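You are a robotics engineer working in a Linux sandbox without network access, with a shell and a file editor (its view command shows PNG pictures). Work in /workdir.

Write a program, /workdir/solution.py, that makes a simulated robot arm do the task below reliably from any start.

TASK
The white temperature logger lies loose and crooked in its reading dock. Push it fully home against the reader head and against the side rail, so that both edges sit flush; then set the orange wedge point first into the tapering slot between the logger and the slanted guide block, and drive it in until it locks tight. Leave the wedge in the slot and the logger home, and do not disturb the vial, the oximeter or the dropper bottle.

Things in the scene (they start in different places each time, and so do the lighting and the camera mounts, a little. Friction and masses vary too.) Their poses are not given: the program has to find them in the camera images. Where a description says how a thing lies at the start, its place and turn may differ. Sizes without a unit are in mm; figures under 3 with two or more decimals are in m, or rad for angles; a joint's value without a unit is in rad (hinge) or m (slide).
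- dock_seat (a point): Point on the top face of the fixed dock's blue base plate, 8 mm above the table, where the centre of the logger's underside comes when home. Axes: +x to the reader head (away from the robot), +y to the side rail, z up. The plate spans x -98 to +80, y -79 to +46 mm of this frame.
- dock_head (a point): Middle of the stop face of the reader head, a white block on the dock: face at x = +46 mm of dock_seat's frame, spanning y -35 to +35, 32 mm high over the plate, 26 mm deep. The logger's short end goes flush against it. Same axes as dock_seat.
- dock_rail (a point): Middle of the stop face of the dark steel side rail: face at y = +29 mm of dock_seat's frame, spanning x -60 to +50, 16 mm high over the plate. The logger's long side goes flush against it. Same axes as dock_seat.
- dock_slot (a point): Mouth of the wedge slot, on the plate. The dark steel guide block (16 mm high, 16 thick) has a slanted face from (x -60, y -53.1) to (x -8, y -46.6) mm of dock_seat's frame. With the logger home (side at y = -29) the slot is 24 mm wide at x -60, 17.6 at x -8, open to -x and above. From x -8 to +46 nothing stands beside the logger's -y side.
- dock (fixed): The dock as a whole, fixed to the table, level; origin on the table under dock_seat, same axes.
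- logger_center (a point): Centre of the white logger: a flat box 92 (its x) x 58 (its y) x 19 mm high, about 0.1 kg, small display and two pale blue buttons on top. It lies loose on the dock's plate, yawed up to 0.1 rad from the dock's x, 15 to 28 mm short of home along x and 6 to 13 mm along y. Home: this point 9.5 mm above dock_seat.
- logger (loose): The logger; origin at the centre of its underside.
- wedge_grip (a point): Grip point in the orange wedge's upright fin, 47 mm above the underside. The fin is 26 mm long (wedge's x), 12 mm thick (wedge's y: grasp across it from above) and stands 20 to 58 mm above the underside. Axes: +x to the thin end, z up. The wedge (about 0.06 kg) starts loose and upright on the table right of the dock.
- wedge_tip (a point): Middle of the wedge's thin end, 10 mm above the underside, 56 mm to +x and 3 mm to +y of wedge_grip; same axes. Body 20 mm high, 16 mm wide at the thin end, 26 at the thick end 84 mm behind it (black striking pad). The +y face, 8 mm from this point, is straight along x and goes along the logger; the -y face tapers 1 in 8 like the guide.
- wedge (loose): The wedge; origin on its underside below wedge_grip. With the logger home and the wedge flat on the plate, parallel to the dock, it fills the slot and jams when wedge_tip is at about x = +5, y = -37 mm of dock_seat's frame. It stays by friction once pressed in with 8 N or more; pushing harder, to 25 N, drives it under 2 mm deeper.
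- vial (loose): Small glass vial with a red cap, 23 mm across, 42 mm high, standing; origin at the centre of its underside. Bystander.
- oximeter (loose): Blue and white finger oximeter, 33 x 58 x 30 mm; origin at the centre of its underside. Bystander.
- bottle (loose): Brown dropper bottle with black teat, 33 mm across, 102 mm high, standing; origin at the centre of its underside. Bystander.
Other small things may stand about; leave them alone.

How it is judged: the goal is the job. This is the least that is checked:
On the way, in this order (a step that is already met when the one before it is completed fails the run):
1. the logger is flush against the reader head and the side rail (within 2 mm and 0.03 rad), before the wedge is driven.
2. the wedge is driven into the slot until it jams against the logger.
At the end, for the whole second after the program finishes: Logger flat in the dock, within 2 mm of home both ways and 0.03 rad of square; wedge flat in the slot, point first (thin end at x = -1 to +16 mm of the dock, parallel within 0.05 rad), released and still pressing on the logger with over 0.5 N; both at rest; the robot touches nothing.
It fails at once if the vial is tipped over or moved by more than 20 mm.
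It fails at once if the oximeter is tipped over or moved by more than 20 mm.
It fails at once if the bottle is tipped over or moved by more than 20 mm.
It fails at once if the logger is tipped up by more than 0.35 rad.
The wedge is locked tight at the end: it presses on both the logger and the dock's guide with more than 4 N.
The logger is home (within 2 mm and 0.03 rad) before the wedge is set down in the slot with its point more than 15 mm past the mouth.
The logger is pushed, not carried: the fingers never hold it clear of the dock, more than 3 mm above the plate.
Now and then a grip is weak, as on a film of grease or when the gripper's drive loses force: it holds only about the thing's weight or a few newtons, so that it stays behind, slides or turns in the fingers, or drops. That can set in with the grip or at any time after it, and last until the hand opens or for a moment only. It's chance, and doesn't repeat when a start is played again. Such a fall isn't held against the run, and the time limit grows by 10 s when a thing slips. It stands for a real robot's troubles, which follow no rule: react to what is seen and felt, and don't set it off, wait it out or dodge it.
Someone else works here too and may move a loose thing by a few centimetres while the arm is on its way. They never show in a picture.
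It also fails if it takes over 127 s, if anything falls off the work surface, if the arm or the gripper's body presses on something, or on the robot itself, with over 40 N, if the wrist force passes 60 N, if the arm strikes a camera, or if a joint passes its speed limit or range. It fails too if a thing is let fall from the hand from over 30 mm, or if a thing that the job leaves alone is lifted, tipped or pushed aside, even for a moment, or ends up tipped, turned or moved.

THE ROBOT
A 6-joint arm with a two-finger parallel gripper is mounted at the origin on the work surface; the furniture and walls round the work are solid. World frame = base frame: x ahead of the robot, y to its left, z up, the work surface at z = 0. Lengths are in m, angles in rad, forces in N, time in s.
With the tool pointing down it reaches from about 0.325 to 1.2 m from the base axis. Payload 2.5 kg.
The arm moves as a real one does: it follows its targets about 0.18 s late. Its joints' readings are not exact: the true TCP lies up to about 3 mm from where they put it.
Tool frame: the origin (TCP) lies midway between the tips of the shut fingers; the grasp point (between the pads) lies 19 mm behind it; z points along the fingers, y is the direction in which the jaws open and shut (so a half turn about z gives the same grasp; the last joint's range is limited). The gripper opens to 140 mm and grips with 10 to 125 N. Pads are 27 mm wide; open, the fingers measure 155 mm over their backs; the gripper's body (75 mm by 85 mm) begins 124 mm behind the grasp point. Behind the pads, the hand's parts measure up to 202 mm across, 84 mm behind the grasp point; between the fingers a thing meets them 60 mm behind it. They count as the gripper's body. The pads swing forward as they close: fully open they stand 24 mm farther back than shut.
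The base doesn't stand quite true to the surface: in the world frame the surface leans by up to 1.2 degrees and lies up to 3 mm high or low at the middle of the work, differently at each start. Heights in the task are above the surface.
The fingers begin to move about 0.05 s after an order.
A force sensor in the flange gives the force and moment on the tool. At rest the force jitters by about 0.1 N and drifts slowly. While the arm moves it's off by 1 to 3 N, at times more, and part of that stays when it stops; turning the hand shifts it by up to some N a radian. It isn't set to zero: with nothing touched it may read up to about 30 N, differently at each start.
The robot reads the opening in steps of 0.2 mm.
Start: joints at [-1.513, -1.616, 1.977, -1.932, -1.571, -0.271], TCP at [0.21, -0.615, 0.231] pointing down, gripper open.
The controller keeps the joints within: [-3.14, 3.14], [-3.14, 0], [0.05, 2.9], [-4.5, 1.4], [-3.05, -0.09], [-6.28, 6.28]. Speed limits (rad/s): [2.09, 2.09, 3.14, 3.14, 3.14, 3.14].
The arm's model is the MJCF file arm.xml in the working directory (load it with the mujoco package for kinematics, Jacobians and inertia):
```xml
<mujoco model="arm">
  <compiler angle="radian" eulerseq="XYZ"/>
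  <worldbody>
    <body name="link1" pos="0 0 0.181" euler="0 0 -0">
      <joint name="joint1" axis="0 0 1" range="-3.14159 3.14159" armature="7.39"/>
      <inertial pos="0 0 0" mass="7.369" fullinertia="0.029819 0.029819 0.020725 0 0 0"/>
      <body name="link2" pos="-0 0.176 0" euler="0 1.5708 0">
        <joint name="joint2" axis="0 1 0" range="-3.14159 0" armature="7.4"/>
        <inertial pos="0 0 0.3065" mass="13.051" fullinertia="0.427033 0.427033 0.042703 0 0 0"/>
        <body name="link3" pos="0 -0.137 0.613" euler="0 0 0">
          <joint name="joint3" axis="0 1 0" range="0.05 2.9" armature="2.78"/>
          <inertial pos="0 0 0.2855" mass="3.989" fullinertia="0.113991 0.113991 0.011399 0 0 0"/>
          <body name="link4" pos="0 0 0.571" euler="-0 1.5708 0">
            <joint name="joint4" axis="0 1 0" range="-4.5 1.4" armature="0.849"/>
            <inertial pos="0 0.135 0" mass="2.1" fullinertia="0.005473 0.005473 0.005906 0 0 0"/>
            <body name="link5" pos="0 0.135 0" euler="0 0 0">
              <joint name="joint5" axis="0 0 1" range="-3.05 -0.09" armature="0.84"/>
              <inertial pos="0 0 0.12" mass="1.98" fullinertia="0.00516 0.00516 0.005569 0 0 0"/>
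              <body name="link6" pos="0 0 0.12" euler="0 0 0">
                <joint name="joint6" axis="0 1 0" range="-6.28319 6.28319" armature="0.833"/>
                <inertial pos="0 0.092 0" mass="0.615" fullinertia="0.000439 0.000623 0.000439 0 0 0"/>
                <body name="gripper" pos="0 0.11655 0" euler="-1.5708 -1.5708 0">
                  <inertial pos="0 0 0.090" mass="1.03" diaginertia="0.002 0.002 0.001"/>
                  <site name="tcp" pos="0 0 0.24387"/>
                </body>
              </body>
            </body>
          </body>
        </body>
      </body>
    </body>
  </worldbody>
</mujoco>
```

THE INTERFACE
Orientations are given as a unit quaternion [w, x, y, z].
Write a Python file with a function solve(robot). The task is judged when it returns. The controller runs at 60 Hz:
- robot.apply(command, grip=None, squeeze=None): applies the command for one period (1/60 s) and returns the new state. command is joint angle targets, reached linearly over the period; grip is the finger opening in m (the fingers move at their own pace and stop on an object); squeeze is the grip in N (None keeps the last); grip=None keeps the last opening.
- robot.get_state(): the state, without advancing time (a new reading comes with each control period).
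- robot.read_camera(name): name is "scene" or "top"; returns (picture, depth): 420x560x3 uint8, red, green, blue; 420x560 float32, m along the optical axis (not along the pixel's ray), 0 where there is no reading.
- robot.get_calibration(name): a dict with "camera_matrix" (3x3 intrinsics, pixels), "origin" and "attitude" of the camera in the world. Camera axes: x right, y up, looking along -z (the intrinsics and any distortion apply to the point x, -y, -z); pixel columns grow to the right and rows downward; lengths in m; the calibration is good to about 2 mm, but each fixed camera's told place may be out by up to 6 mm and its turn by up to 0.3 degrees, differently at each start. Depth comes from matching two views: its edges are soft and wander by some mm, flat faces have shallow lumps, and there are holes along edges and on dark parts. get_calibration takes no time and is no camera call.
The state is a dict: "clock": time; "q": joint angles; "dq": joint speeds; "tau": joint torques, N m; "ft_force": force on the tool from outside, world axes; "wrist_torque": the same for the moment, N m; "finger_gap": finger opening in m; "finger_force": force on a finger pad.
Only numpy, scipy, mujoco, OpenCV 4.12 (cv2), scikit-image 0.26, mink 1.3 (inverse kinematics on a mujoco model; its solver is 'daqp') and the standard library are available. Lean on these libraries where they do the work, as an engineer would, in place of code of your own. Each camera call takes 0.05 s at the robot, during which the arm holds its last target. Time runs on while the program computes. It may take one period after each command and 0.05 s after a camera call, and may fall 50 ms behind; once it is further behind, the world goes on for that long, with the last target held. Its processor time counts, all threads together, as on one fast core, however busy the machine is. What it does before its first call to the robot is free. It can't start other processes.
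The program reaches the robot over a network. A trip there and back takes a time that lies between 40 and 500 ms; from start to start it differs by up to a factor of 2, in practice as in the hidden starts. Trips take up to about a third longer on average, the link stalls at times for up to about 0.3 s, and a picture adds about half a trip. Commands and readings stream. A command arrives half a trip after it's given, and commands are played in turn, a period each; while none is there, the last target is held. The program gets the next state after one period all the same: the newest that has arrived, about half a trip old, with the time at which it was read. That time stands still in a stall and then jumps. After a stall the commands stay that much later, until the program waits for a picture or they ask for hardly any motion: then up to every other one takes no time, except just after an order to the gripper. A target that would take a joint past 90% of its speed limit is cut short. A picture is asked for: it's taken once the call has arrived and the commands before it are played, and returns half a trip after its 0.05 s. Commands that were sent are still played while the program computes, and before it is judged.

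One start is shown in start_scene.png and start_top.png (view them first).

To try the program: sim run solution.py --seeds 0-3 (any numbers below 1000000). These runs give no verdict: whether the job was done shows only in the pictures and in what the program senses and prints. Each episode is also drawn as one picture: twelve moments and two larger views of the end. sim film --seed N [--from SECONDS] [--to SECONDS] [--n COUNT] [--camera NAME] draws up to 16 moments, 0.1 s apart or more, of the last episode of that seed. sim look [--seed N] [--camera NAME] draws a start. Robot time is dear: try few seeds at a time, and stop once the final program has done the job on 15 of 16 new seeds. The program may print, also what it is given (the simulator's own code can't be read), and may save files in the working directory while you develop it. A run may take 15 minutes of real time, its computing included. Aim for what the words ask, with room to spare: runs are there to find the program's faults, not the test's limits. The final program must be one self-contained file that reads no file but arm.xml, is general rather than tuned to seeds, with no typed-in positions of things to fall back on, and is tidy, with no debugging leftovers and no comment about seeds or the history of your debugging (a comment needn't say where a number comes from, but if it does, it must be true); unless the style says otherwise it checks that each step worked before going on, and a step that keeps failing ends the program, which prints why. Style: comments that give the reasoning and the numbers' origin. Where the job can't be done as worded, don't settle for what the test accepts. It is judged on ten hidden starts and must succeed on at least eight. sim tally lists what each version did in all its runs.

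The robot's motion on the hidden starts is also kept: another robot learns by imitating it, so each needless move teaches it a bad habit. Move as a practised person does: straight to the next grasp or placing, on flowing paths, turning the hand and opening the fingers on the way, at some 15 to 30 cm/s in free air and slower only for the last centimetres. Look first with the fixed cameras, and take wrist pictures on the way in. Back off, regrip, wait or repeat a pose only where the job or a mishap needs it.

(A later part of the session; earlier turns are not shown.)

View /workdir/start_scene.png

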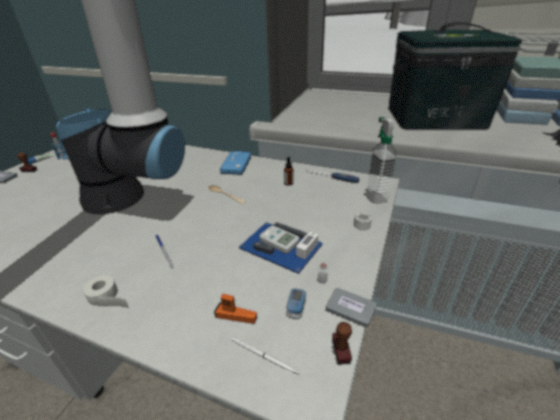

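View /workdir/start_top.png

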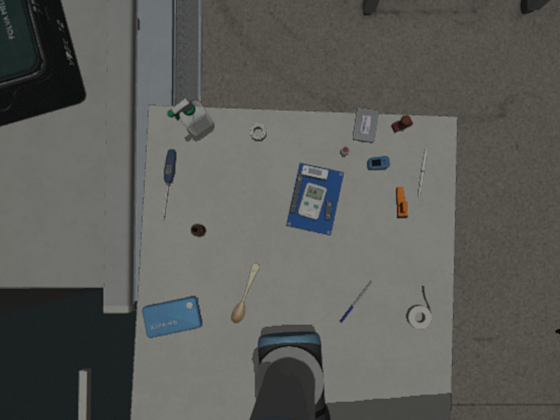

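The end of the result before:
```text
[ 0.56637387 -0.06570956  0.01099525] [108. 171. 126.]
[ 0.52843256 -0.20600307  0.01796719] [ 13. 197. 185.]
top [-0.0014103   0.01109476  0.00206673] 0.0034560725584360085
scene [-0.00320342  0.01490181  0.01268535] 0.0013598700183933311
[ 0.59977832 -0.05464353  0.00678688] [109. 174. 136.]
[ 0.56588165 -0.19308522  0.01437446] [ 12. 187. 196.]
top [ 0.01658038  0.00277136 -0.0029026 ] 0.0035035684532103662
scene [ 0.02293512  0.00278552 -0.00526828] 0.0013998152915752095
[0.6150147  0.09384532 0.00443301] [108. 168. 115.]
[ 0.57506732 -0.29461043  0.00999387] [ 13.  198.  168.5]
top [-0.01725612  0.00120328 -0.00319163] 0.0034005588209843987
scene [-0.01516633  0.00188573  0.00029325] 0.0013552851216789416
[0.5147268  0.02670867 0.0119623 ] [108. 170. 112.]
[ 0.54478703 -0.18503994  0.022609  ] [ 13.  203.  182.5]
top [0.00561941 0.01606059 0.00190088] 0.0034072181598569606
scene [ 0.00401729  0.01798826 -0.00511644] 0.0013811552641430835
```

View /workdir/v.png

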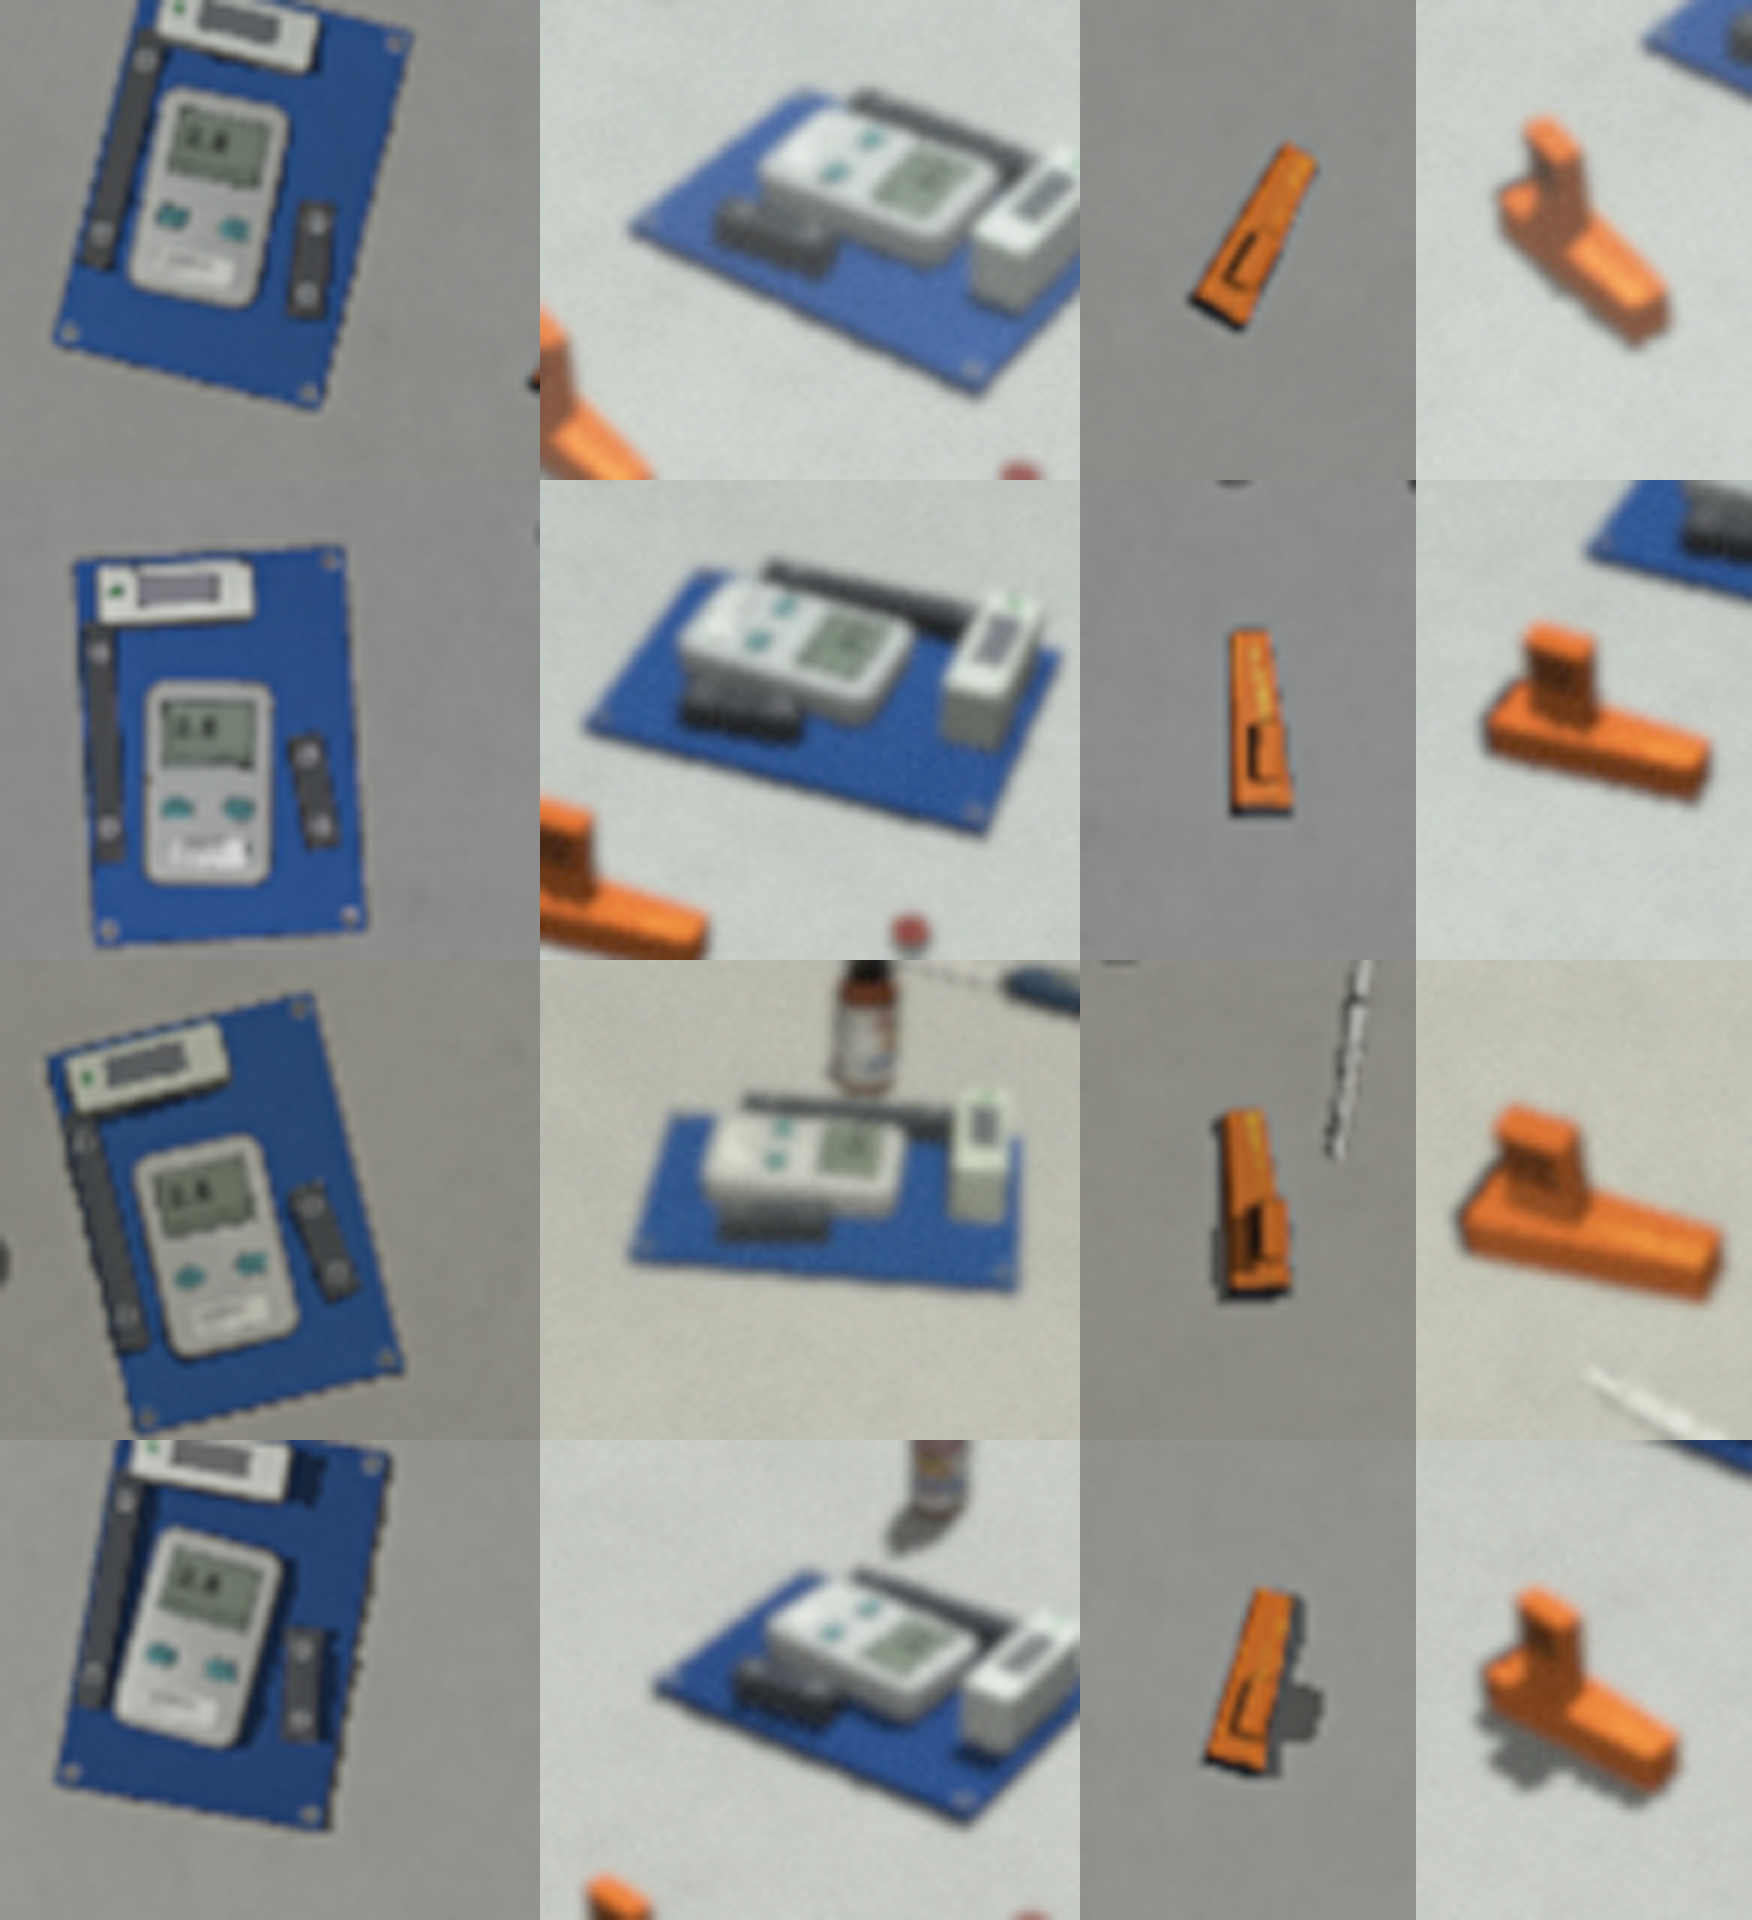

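```bash
cd /workdir; cat > p_vision.py <<'E'
import numpy as np, cv2
from scipy.optimize import least_squares
from scipy.spatial.transform import Rotation
MM=1e-3
def prism(outline, z0, z1):
    return np.array([(x, y, z) for x, y in outline for z in (z0, z1)], float) * MM
def box(x0, x1, y0, y1, z0, z1):
    return prism([(x0, y0), (x1, y0), (x1, y1), (x0, y1)], z0, z1)
PLATE = box(-98, 80, -79, 46, -8, 0)
HEAD = box(46, 72, -35, 35, 0, 32)
RAIL = box(-60, 50, 29, 41, 0, 16)
GUIDE = prism([(-60, -53.1), (-8, -46.6), (-6, -62.5), (-58, -69)], 0, 16)
LOGGER = prism([(sx * x, sy * y) for sx in (-1, 1) for sy in (-1, 1) for x, y in ((46, 24), (41, 29))], 0, 19)
WEDGE_BODY = prism([(56, 11), (56, -5), (-28, -15.5), (-28, 11)], 0, 20)
WEDGE_FIN = box(-13, 13, -6, 6, 20, 58)
def pose(x=0., y=0., z=0., yaw=0., pitch=0., roll=0.):
    T = np.eye(4)
    T[:3, :3] = Rotation.from_euler('ZYX', [yaw, pitch, roll]).as_matrix()
    T[:3, 3] = x, y, z
    return T
def moved(T, p): return p @ T[:3, :3].T + T[:3, 3]
class Camera:
    def __init__(s,cal):
        s.K=cal['camera_matrix'];s.T=np.eye(4)
        s.T[:3,:3]=Rotation.from_quat(cal['attitude'],scalar_first=True).as_matrix()@np.diag([1,-1,-1]);s.T[:3,3]=cal['origin']
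    def project(s,p):
        c=(p-s.T[:3,3])@s.T[:3,:3]@s.K.T
        return c[...,:2]/c[...,2:]
    def rays(s,uv):
        return np.c_[uv,np.ones(len(uv))]@np.linalg.inv(s.K).T@s.T[:3,:3].T
    def cloud(s,depth):
        v,u=np.nonzero(depth)
        return s.T[:3,3]+s.rays(np.c_[u,v])*depth[v,u,None]
    def onto(s,uv,z):
        r=s.rays(uv);return s.T[:3,3]+r*((z-s.T[2,3])/r[:,2:])
def inside(cam,solid,uv):
    c=cam.project(solid)
    h=c[cv2.convexHull(c.astype('f4'),returnPoints=False)[:,0]]
    e=np.roll(h,-1,0)-h;n=np.c_[-e[:,1],e[:,0]]/(np.hypot(*e.T)[:,None]+1e-9)
    return (n@uv.T-(n*h).sum(1)[:,None]).min(0)
def soft(d,blur): return .5+.5*np.tanh(d/blur)
def blueness(im):
    f=im.astype('f4');return f[...,2]-f[...,0]
def plane(P):
    P=P[(P[:,0]>.3)&(P[:,0]<.75)&(abs(P[:,1])<.4)&(abs(P[:,2])<.04)]
    k=np.ones(len(P),bool);A=np.c_[P[:,0]-.55,P[:,1],np.ones(len(P))]
    for _ in range(6):
        c=np.linalg.lstsq(A[k],P[k,2],rcond=None)[0];r=P[:,2]-A@c;k=abs(r)<2.5*r[k].std()
    return c
E
cat > t1.py <<'E'
from p_vision import *
import pickle,glob
rows=[]
for f in sorted(glob.glob('data/c*.pkl')):
    d=pickle.load(open(f,'rb'));row=[]
    for n,xy in(('top',None),('scene',None)):
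        im=d[n][0][0];f=im.astype('f4');r,g,b=f.transpose(2,0,1)
        s=np.s_[150:270,220:430] if n=='top' else np.s_[180:330,180:390]
        a=[(b-r)/100,(b-r)/(b+r+10)/.55,(r-b)/160,(r-b)/(r+b+10)/.7]
        row.append(np.hstack([x[s] for x in a]))
    rows.append(np.vstack(row))
cv2.imwrite('v.png',cv2.resize(np.clip(np.vstack(rows[1:])*200+20,0,255).astype('u1'),None,fx=2.3,fy=2.3))
E
python t1.py
```

View /workdir/v.png

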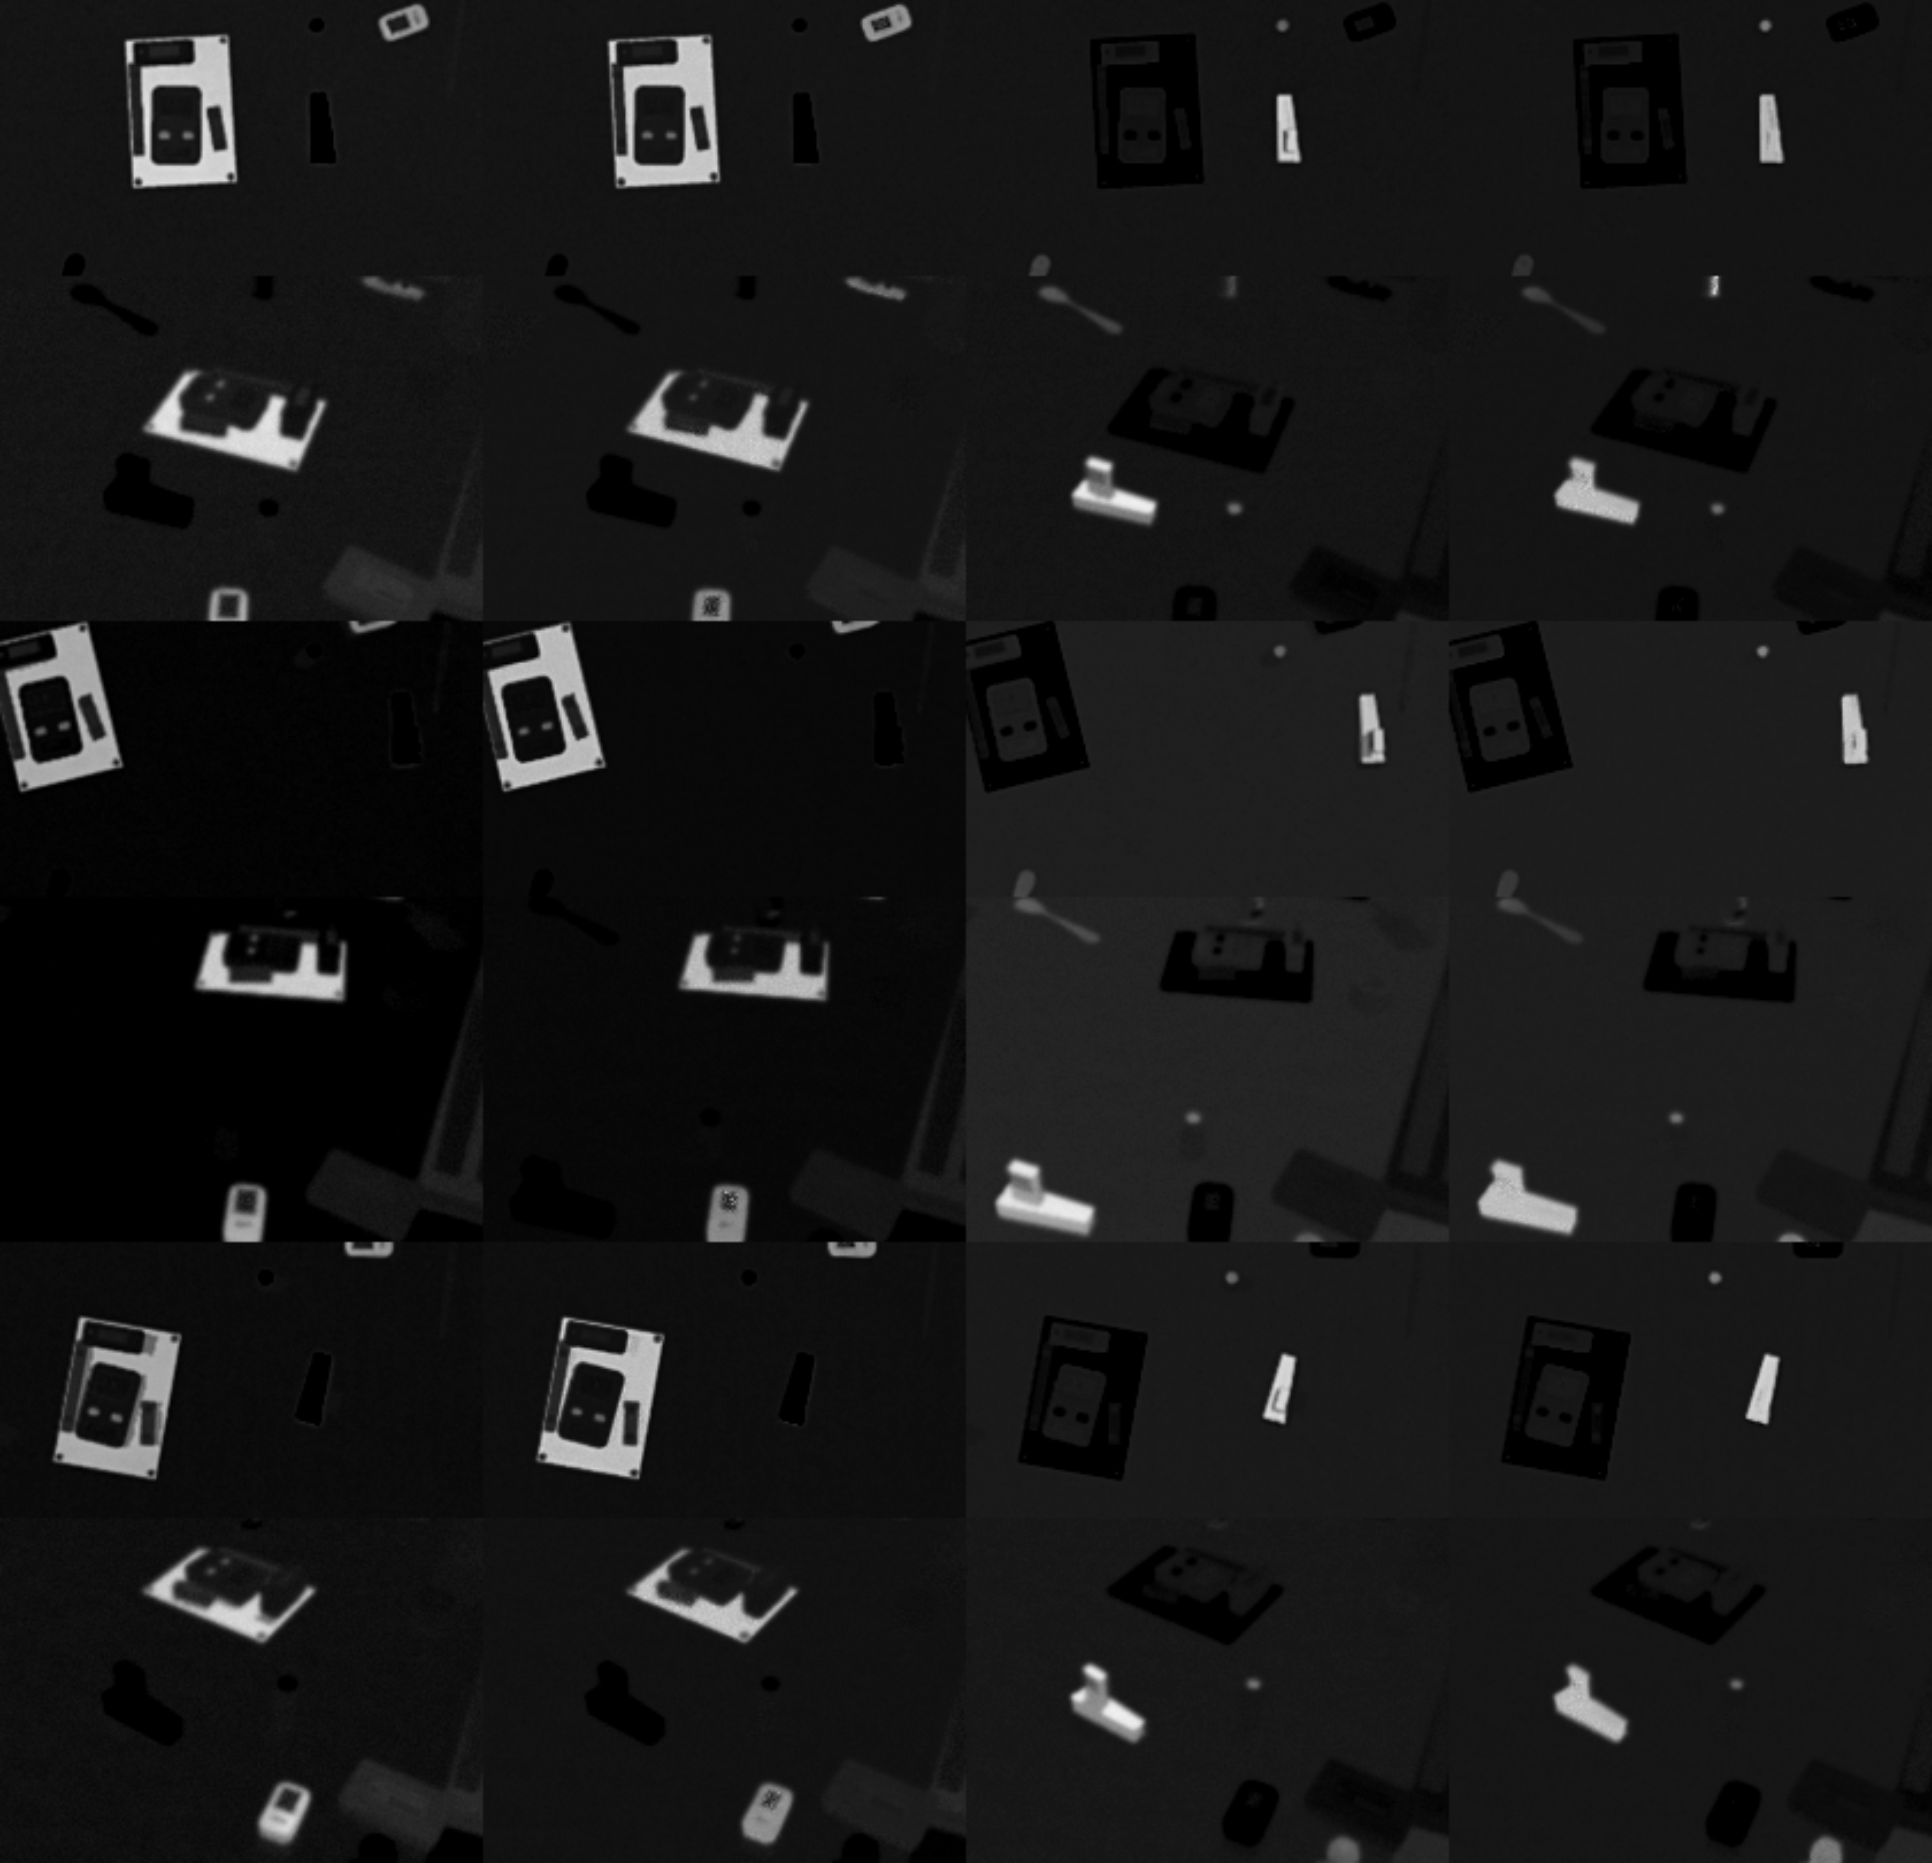

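```bash
cd /workdir; cat > a_vision.py <<'E'
import cv2
import mink
import mujoco
import numpy as np
from scipy.optimize import least_squares
from scipy.spatial.transform import Rotation

MM = 1e-3
DT = 1 / 60


class Failure(Exception):
    """A step that cannot be made to work; the text says why."""


# ---------------------------------------------------------------- geometry

def pose(x=0., y=0., z=0., yaw=0., pitch=0., roll=0.):
    T = np.eye(4)
    T[:3, :3] = Rotation.from_euler('ZYX', [yaw, pitch, roll]).as_matrix()
    T[:3, 3] = x, y, z
    return T


def moved(T, points):
    return np.asarray(points) @ T[:3, :3].T + T[:3, 3]


def wrapped(angle, period=2 * np.pi):
    return (angle + period / 2) % period - period / 2


def prism(outline, z0, z1):
    """Corners, in m, of an upright prism given in mm."""
    return np.array([(x, y, z) for x, y in outline for z in (z0, z1)], float) * MM


def box(x0, x1, y0, y1, z0, z1):
    return prism([(x0, y0), (x1, y0), (x1, y1), (x0, y1)], z0, z1)


# Sizes are from the task text, but for the rail's thickness and the logger's
# rounded corners, which are read off the pictures.
PLATE = box(-98, 80, -79, 46, -8, 0)
HEAD = box(46, 72, -35, 35, 0, 32)
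RAIL = box(-60, 50, 29, 41, 0, 16)
GUIDE = prism([(-60, -53.1), (-8, -46.6), (-6, -62.5), (-58, -69)], 0, 16)
LOGGER = prism([(i * x, j * y) for i in (-1, 1) for j in (-1, 1)
                for x, y in ((46, 24), (41, 29))], 0, 19)
WEDGE_BODY = prism([(56, 11), (56, -5), (-28, -15.5), (-28, 11)], 0, 20)
WEDGE_FIN = box(-13, 13, -6, 6, 20, 58)
TABLE_Z = -8 * MM


# ------------------------------------------------------------------ vision

class Camera:
    """A pinhole camera; T is its pose (z along the view, y down the picture)."""

    def __init__(self, K, T):
        self.K, self.T = K, T

    @classmethod
    def told(cls, calibration):
        T = pose(*calibration['origin'])
        turn = Rotation.from_quat(calibration['attitude'], scalar_first=True)
        T[:3, :3] = turn.as_matrix() @ np.diag([1, -1, -1])
        return cls(calibration['camera_matrix'], T)

    def within(self, frame):
        """The same camera, expressed in the frame that has the given pose."""
        return Camera(self.K, np.linalg.solve(frame, self.T))

    def project(self, points):
        c = (points - self.T[:3, 3]) @ self.T[:3, :3] @ self.K.T
        return c[:, :2] / c[:, 2:]

    def rays(self, pixels):
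        return np.c_[pixels, np.ones(len(pixels))] @ (self.T[:3, :3] @ np.linalg.inv(self.K)).T

    def at_height(self, pixels, z):
        rays = self.rays(pixels)
        return self.T[:3, 3] + rays * (z - self.T[2, 3]) / rays[:, 2:]

    def cloud(self, depth, step=1):
        v, u = np.array(np.nonzero(depth[::step, ::step])) * step
        return self.T[:3, 3] + self.rays(np.c_[u, v]) * depth[v, u, None]

    def inside(self, solids, pixels):
        """How far, in pixels, each pixel lies inside the outline of the convex solids."""
        result = np.full(len(pixels), -np.inf)
        for solid in solids:
            corners = self.project(solid)
            hull = corners[cv2.convexHull(corners.astype('f4'), returnPoints=False)[:, 0]]
            edges = np.roll(hull, -1, 0) - hull
            normals = edges[:, ::-1] * [-1, 1] / np.hypot(*edges.T)[:, None]
            inset = normals @ pixels.T - (normals * hull).sum(1)[:, None]
            result = np.maximum(result, inset.min(0))
        return result

    def around(self, solids, margin, shape):
        """The pixels on the solids and up to `margin` pixels round them."""
        mask = np.zeros(shape, 'u1')
        for solid in solids:
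            cv2.fillConvexPoly(mask, cv2.convexHull(self.project(solid).round().astype('i4')), 1)
        return pixels_of(cv2.dilate(mask, np.ones((2 * margin + 1,) * 2, 'u1')))


def pixels_of(mask):
    return np.argwhere(mask)[:, ::-1]


def values(image, pixels):
    return image[pixels[:, 1], pixels[:, 0]]


def cover(inset, blur):
    """Share of a blurred pixel that a shape covers."""
    return .5 + .5 * np.tanh(inset / blur)


class Picture:
    """One colour and depth picture, white-balanced on the grey table."""

    def __init__(self, camera, rgb, depth, table_z):
        self.depth = depth
        self.shape = depth.shape
        grid = np.mgrid[0:self.shape[1]:6, 0:self.shape[0]:6].reshape(2, -1).T
        height = camera.T[2, 3] + camera.rays(grid)[:, 2] * values(depth, grid)
        grey = np.median(values(rgb, grid[abs(height - table_z) < .02]), 0)
        self.rgb = rgb.astype('f4') * (grey.mean() / grey).astype('f4')
        self.hsv = cv2.cvtColor(self.rgb, cv2.COLOR_RGB2HSV)

    def blobs(self, hue, min_area):
        """Pixel lists of the strongly coloured patches within 14 degrees of a hue."""
        h, s, v = cv2.split(self.hsv)
        mask = (abs(h - hue) < 14) & (s > .5) & (v > 35)
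        joined = cv2.morphologyEx(mask.astype('u1'), cv2.MORPH_CLOSE, np.ones((3, 3)))
        count, labels, stats, _ = cv2.connectedComponentsWithStats(joined)
        return [pixels_of(labels == i) for i in range(1, count)
                if stats[i, cv2.CC_STAT_AREA] >= min_area]

    def share(self, pixels, sign):
        """How much of each pixel is blue (sign 1) or orange (sign -1), from 0 to 1.

        Blue minus red mixes linearly across an edge but fades in shadow; the same
        divided by brightness does not fade. The larger of the two serves both ends.
        """
        r, _, b = values(self.rgb, pixels).T
        linear = sign * (b - r)
        ratio = linear / (b + r + 10)
        pure = ratio > .8 * np.percentile(ratio, 95)
        if not pure.any():
            return np.zeros(len(pixels))
        return np.clip(np.maximum(linear / np.percentile(linear[pure], 70),
                                  ratio / np.median(ratio[pure])), 0, 1)


BLUE_HUE, ORANGE_HUE = 217, 25   # degrees, measured on the plate and the wedge
BLUR = {'top': .7, 'scene': 1.3}  # pixels, width of an edge in each camera


def fit(residual, start, scale, rounds=12):
    """Robust least squares in steps of the given size; returns the parameters."""
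    start, scale = np.array(start, float), np.array(scale, float)
    best = least_squares(lambda k: residual(start + k * scale), np.zeros(len(start)),
                         loss='soft_l1', f_scale=.2, max_nfev=rounds, xtol=1e-3, ftol=1e-3)
    return start + best.x * scale


def wedge_solids(T):
    return [moved(T, WEDGE_BODY), moved(T, WEDGE_FIN)]


def blue_model(camera, pixels, standing, blur):
    """The blue that a camera in the dock's frame should see, past the things on the plate."""
    return (cover(camera.inside([PLATE], pixels), blur)
            * cover(-camera.inside([HEAD, RAIL, GUIDE] + standing, pixels), blur))


def logger_solid(logger):
    return moved(pose(logger[0], logger[1], 0, logger[2]), LOGGER)


def table_frame(cameras, depths):
    """A frame lying in the table top, under the world's origin, x ahead."""
    middle = .55   # the work lies about this far ahead of the base
    planes = []
    for name, camera in cameras.items():
        p = camera.cloud(depths[name], 3)
        p = p[(abs(p[:, 0] - middle) < .25) & (abs(p[:, 1]) < .4) & (abs(p[:, 2]) < .04)]
        A = np.c_[p[:, 0] - middle, p[:, 1], np.ones(len(p))]
        keep = np.ones(len(p), bool)
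        for _ in range(6):
            plane = np.linalg.lstsq(A[keep], p[keep, 2], rcond=None)[0]
            error = p[:, 2] - A @ plane
            keep = abs(error) < 2.5 * error[keep].std()
        planes.append(plane)
    sx, sy, height = np.mean(planes, 0)
    # The table is known to lie within 3 mm of zero, which is better than the cameras know it.
    height = np.clip(.3 * height, -2 * MM, 2 * MM)
    return pose(0, 0, height - sx * middle, 0, -np.arctan(sx), np.arctan(sy))


def find_dock(camera, picture):
    """Pose of dock_seat in the camera's (table) frame, and the logger's x, y, yaw in it."""
    candidates = []
    for blob in picture.blobs(BLUE_HUE, 400):
        points = camera.at_height(blob, -TABLE_Z)[:, :2] / MM
        corners = cv2.boxPoints(cv2.minAreaRect(points.astype('f4'))) * MM
        short, long = sorted(np.diff(corners[:3], axis=0), key=np.linalg.norm)
        error = abs(np.linalg.norm(long) - .178) + abs(np.linalg.norm(short) - .125)
        candidates.append((error, *corners.mean(0), wrapped(np.arctan2(long[1], long[0]), np.pi)))
    if not candidates or min(candidates)[0] > .03:
        raise Failure('the dock is not in the top picture')
    _, x, y, yaw = min(candidates)
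    x, y, _ = moved(pose(x, y, 0, yaw), -PLATE.mean(0))
    pixels = camera.around([moved(pose(x, y, -TABLE_Z, yaw), PLATE)], 4, picture.shape)
    seen = picture.share(pixels, 1)

    def residual(k):
        view = camera.within(pose(k[0], k[1], -TABLE_Z, k[2]))
        return blue_model(view, pixels, [logger_solid(k[3:])], BLUR['top']) - seen

    # The logger's first guess is the middle of the range that the task gives.
    k = fit(residual, [x, y, yaw, -.021, -.009, 0], [3 * MM, 3 * MM, .04] * 2, 20)
    return pose(k[0], k[1], -TABLE_Z, k[2]), k[3:]


def fit_wedge(camera, picture, blur, place, start, scale, hidden=()):
    """Fit the wedge's outline over the parameters of place(k), a pose in the camera's frame.

    Returns the parameters and the misfit: wrong pixels as a share of the wedge's.
    """
    pixels = camera.around(wedge_solids(place(np.array(start))), 9, picture.shape)
    if len(hidden):
        pixels = pixels[camera.inside(hidden, pixels) < -1.5]
    seen = picture.share(pixels, -1)

    def residual(k, blur):
        return cover(camera.inside(wedge_solids(place(k)), pixels), blur) - seen

    k = fit(lambda k: residual(k, 2.5), start, scale, 6)
    k = fit(lambda k: residual(k, blur), k, scale)
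    error = residual(k, blur)
    return k, np.sum(abs(error) > .5) / max(np.sum(error + seen), 1)


def find_wedge(camera, picture, blur):
    """x, y and yaw, in the dock's frame, of the wedge standing on the table, and the misfit."""
    results = []
    for blob in picture.blobs(ORANGE_HUE, 100):
        points = camera.at_height(blob, TABLE_Z + 15 * MM)[:, :2]
        centre = points.mean(0)
        if np.linalg.norm(centre) > .6 or len(blob) > 2500:
            continue
        axis = np.linalg.svd(points - centre, full_matrices=False)[2][0]
        for way in (axis, -axis):
            start = [*(centre - .01 * way), np.arctan2(way[1], way[0])]
            results.append(fit_wedge(camera, picture, blur, lambda k: pose(k[0], k[1], TABLE_Z, k[2]),
                                     start, [4 * MM, 4 * MM, .1]))
    if not results:
        raise Failure('the wedge is not in the picture')
    return min(results, key=lambda result: result[1])


def align_scene(camera, picture, logger, wedge):
    """Shift the scene camera until it sees dock and wedge where the top camera does."""
    wedge = wedge_solids(pose(wedge[0], wedge[1], TABLE_Z, wedge[2]))
    on_dock = camera.around([PLATE], 9, picture.shape)
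    on_wedge = camera.around(wedge, 9, picture.shape)
    blue, orange = picture.share(on_dock, 1), picture.share(on_wedge, -1)
    standing = [logger_solid(logger)]

    def residual(k, blur):
        view = camera.within(pose(*k))
        return np.r_[blue_model(view, on_dock, standing, blur) - blue,
                     cover(view.inside(wedge, on_wedge), blur) - orange]

    scale = [5 * MM] * 3 + [.005]
    k = fit(lambda k: residual(k, 3), np.zeros(4), scale, 8)
    return fit(lambda k: residual(k, BLUR['scene']), k, scale)
E
cat > t2.py <<'E'
from a_vision import *
import pickle,glob,time
np.set_printoptions(precision=4,suppress=True)
rows=[]
def draw(cam,im,solids,c,w=50):
    S=6;x,y=cam.project(np.array([c]))[0].astype(int)
    o=cv2.resize(im[y-42:y+42,x-w:x+w,::-1],None,fx=S,fy=S,interpolation=cv2.INTER_CUBIC)
    for s in solids:
        cv2.polylines(o,[cv2.convexHull(((cam.project(s)-[x-w,y-42]+.5)*S).astype('i4'))],True,(0,255,0),1)
    return o
if __name__=='__main__':
 for f in sorted(glob.glob('data/c*.pkl')):
  d=pickle.load(open(f,'rb'))
  for i in range(2):
    t=time.process_time()
    cams={n:Camera.told(d[n+'_cal']) for n in('top','scene')}
    Tt=table_frame(cams,{n:d[n][i][1] for n in cams})
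    cams={n:c.within(Tt) for n,c in cams.items()}
    pics={n:Picture(cams[n],*d[n][i],0) for n in cams}
    t1=time.process_time()
    Td,lg=find_dock(cams['top'],pics['top'])
    cams={n:c.within(Td) for n,c in cams.items()}
    t2=time.process_time()
    w,mf=find_wedge(cams['top'],pics['top'],.7)
    t3=time.process_time()
    k=align_scene(cams['scene'],pics['scene'],lg,w)
    cams['scene']=cams['scene'].within(pose(*k))
    t4=time.process_time()
    w2,mf2=find_wedge(cams['scene'],pics['scene'],1.3)
    print(Td[:2,3],lg,w,mf,k,w2-w,mf2,np.diff([t,t1,t2,t3,t4,time.process_time()]))
  ws=wedge_solids(pose(w[0],w[1],TABLE_Z,w[2]))
  rows.append(np.hstack([draw(cams[n],d[n][i][0],[PLATE,HEAD,RAIL,GUIDE,logger_solid(lg)],[-.01,-.015,0]) for n in cams]+[draw(cams[n],d[n][i][0],ws,ws[0].mean(0),28) for n in cams]))
 cv2.imwrite('v.png',np.vstack(rows))
E
OMP_NUM_THREADS=1 python t2.py
```

View /workdir/v.png

```text
[ 0.6051 -0.0311] [-0.0178 -0.0069  0.0512] [-0.0386 -0.1871 -0.3027] 0.04608468238141456 [-0.0129  0.0103 -0.0034 -0.0193] [ 0.0009 -0.0016 -0.0252] 0.034388066683735674 [0.0146 0.0255 0.0178 0.031  0.0207]
[ 0.6051 -0.0311] [-0.0178 -0.0069  0.0511] [-0.0386 -0.1871 -0.3028] 0.046075021152313364 [-0.013   0.0104 -0.0035 -0.0195] [ 0.0009 -0.0016 -0.0247] 0.03440733480907045 [0.0134 0.0221 0.0169 0.0299 0.0196]
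[ 0.6012 -0.0117] [-0.0272 -0.0104 -0.0673] [-0.0533 -0.1811 -0.0508] 0.03282105445238835 [-0.0038  0.0173 -0.0139 -0.0091] [-0.0015 -0.0023 -0.0295] 0.05144101434051445 [0.0125 0.0227 0.0176 0.0266 0.0365]
[ 0.6012 -0.0117] [-0.0272 -0.0104 -0.0676] [-0.0533 -0.1811 -0.0505] 0.03283035195277574 [-0.0038  0.0174 -0.014  -0.0091] [-0.0015 -0.0022 -0.0305] 0.049847836059415715 [0.0101 0.0229 0.0167 0.0248 0.0353]
[0.6167 0.1355] [-0.0243 -0.0105 -0.0214] [-0.1469 -0.4076 -0.2208] 0.04209310911773191 [ 0.0044 -0.0101  0.0016 -0.002 ] [-0.0005 -0.0004 -0.0397] 0.06806338852033147 [0.0109 0.0163 0.0188 0.0255 0.0403]
[0.6167 0.1355] [-0.0243 -0.0105 -0.0215] [-0.147  -0.4076 -0.2208] 0.04209178793658859 [ 0.0044 -0.0101  0.0016 -0.0019] [-0.0005 -0.0004 -0.0395] 0.07275593558541278 [0.011  0.0164 0.0196 0.0265 0.0397]
[0.5581 0.0639] [-0.0206 -0.0082 -0.0912] [ 0.0293 -0.2463 -0.1328] 0.044740495497664054 [-0.0145  0.0101 -0.0096 -0.0132] [ 0.0021 -0.0011 -0.0123] 0.014847234951452692 [0.0112 0.0198 0.0171 0.0271 0.0397]
[0.5581 0.0639] [-0.0206 -0.0082 -0.0908] [ 0.0294 -0.2463 -0.1332] 0.04474722504386271 [-0.0143  0.0099 -0.0094 -0.0133] [ 0.0021 -0.0012 -0.0114] 0.016681777572284374 [0.0099 0.0196 0.018  0.0257 0.0377]
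```

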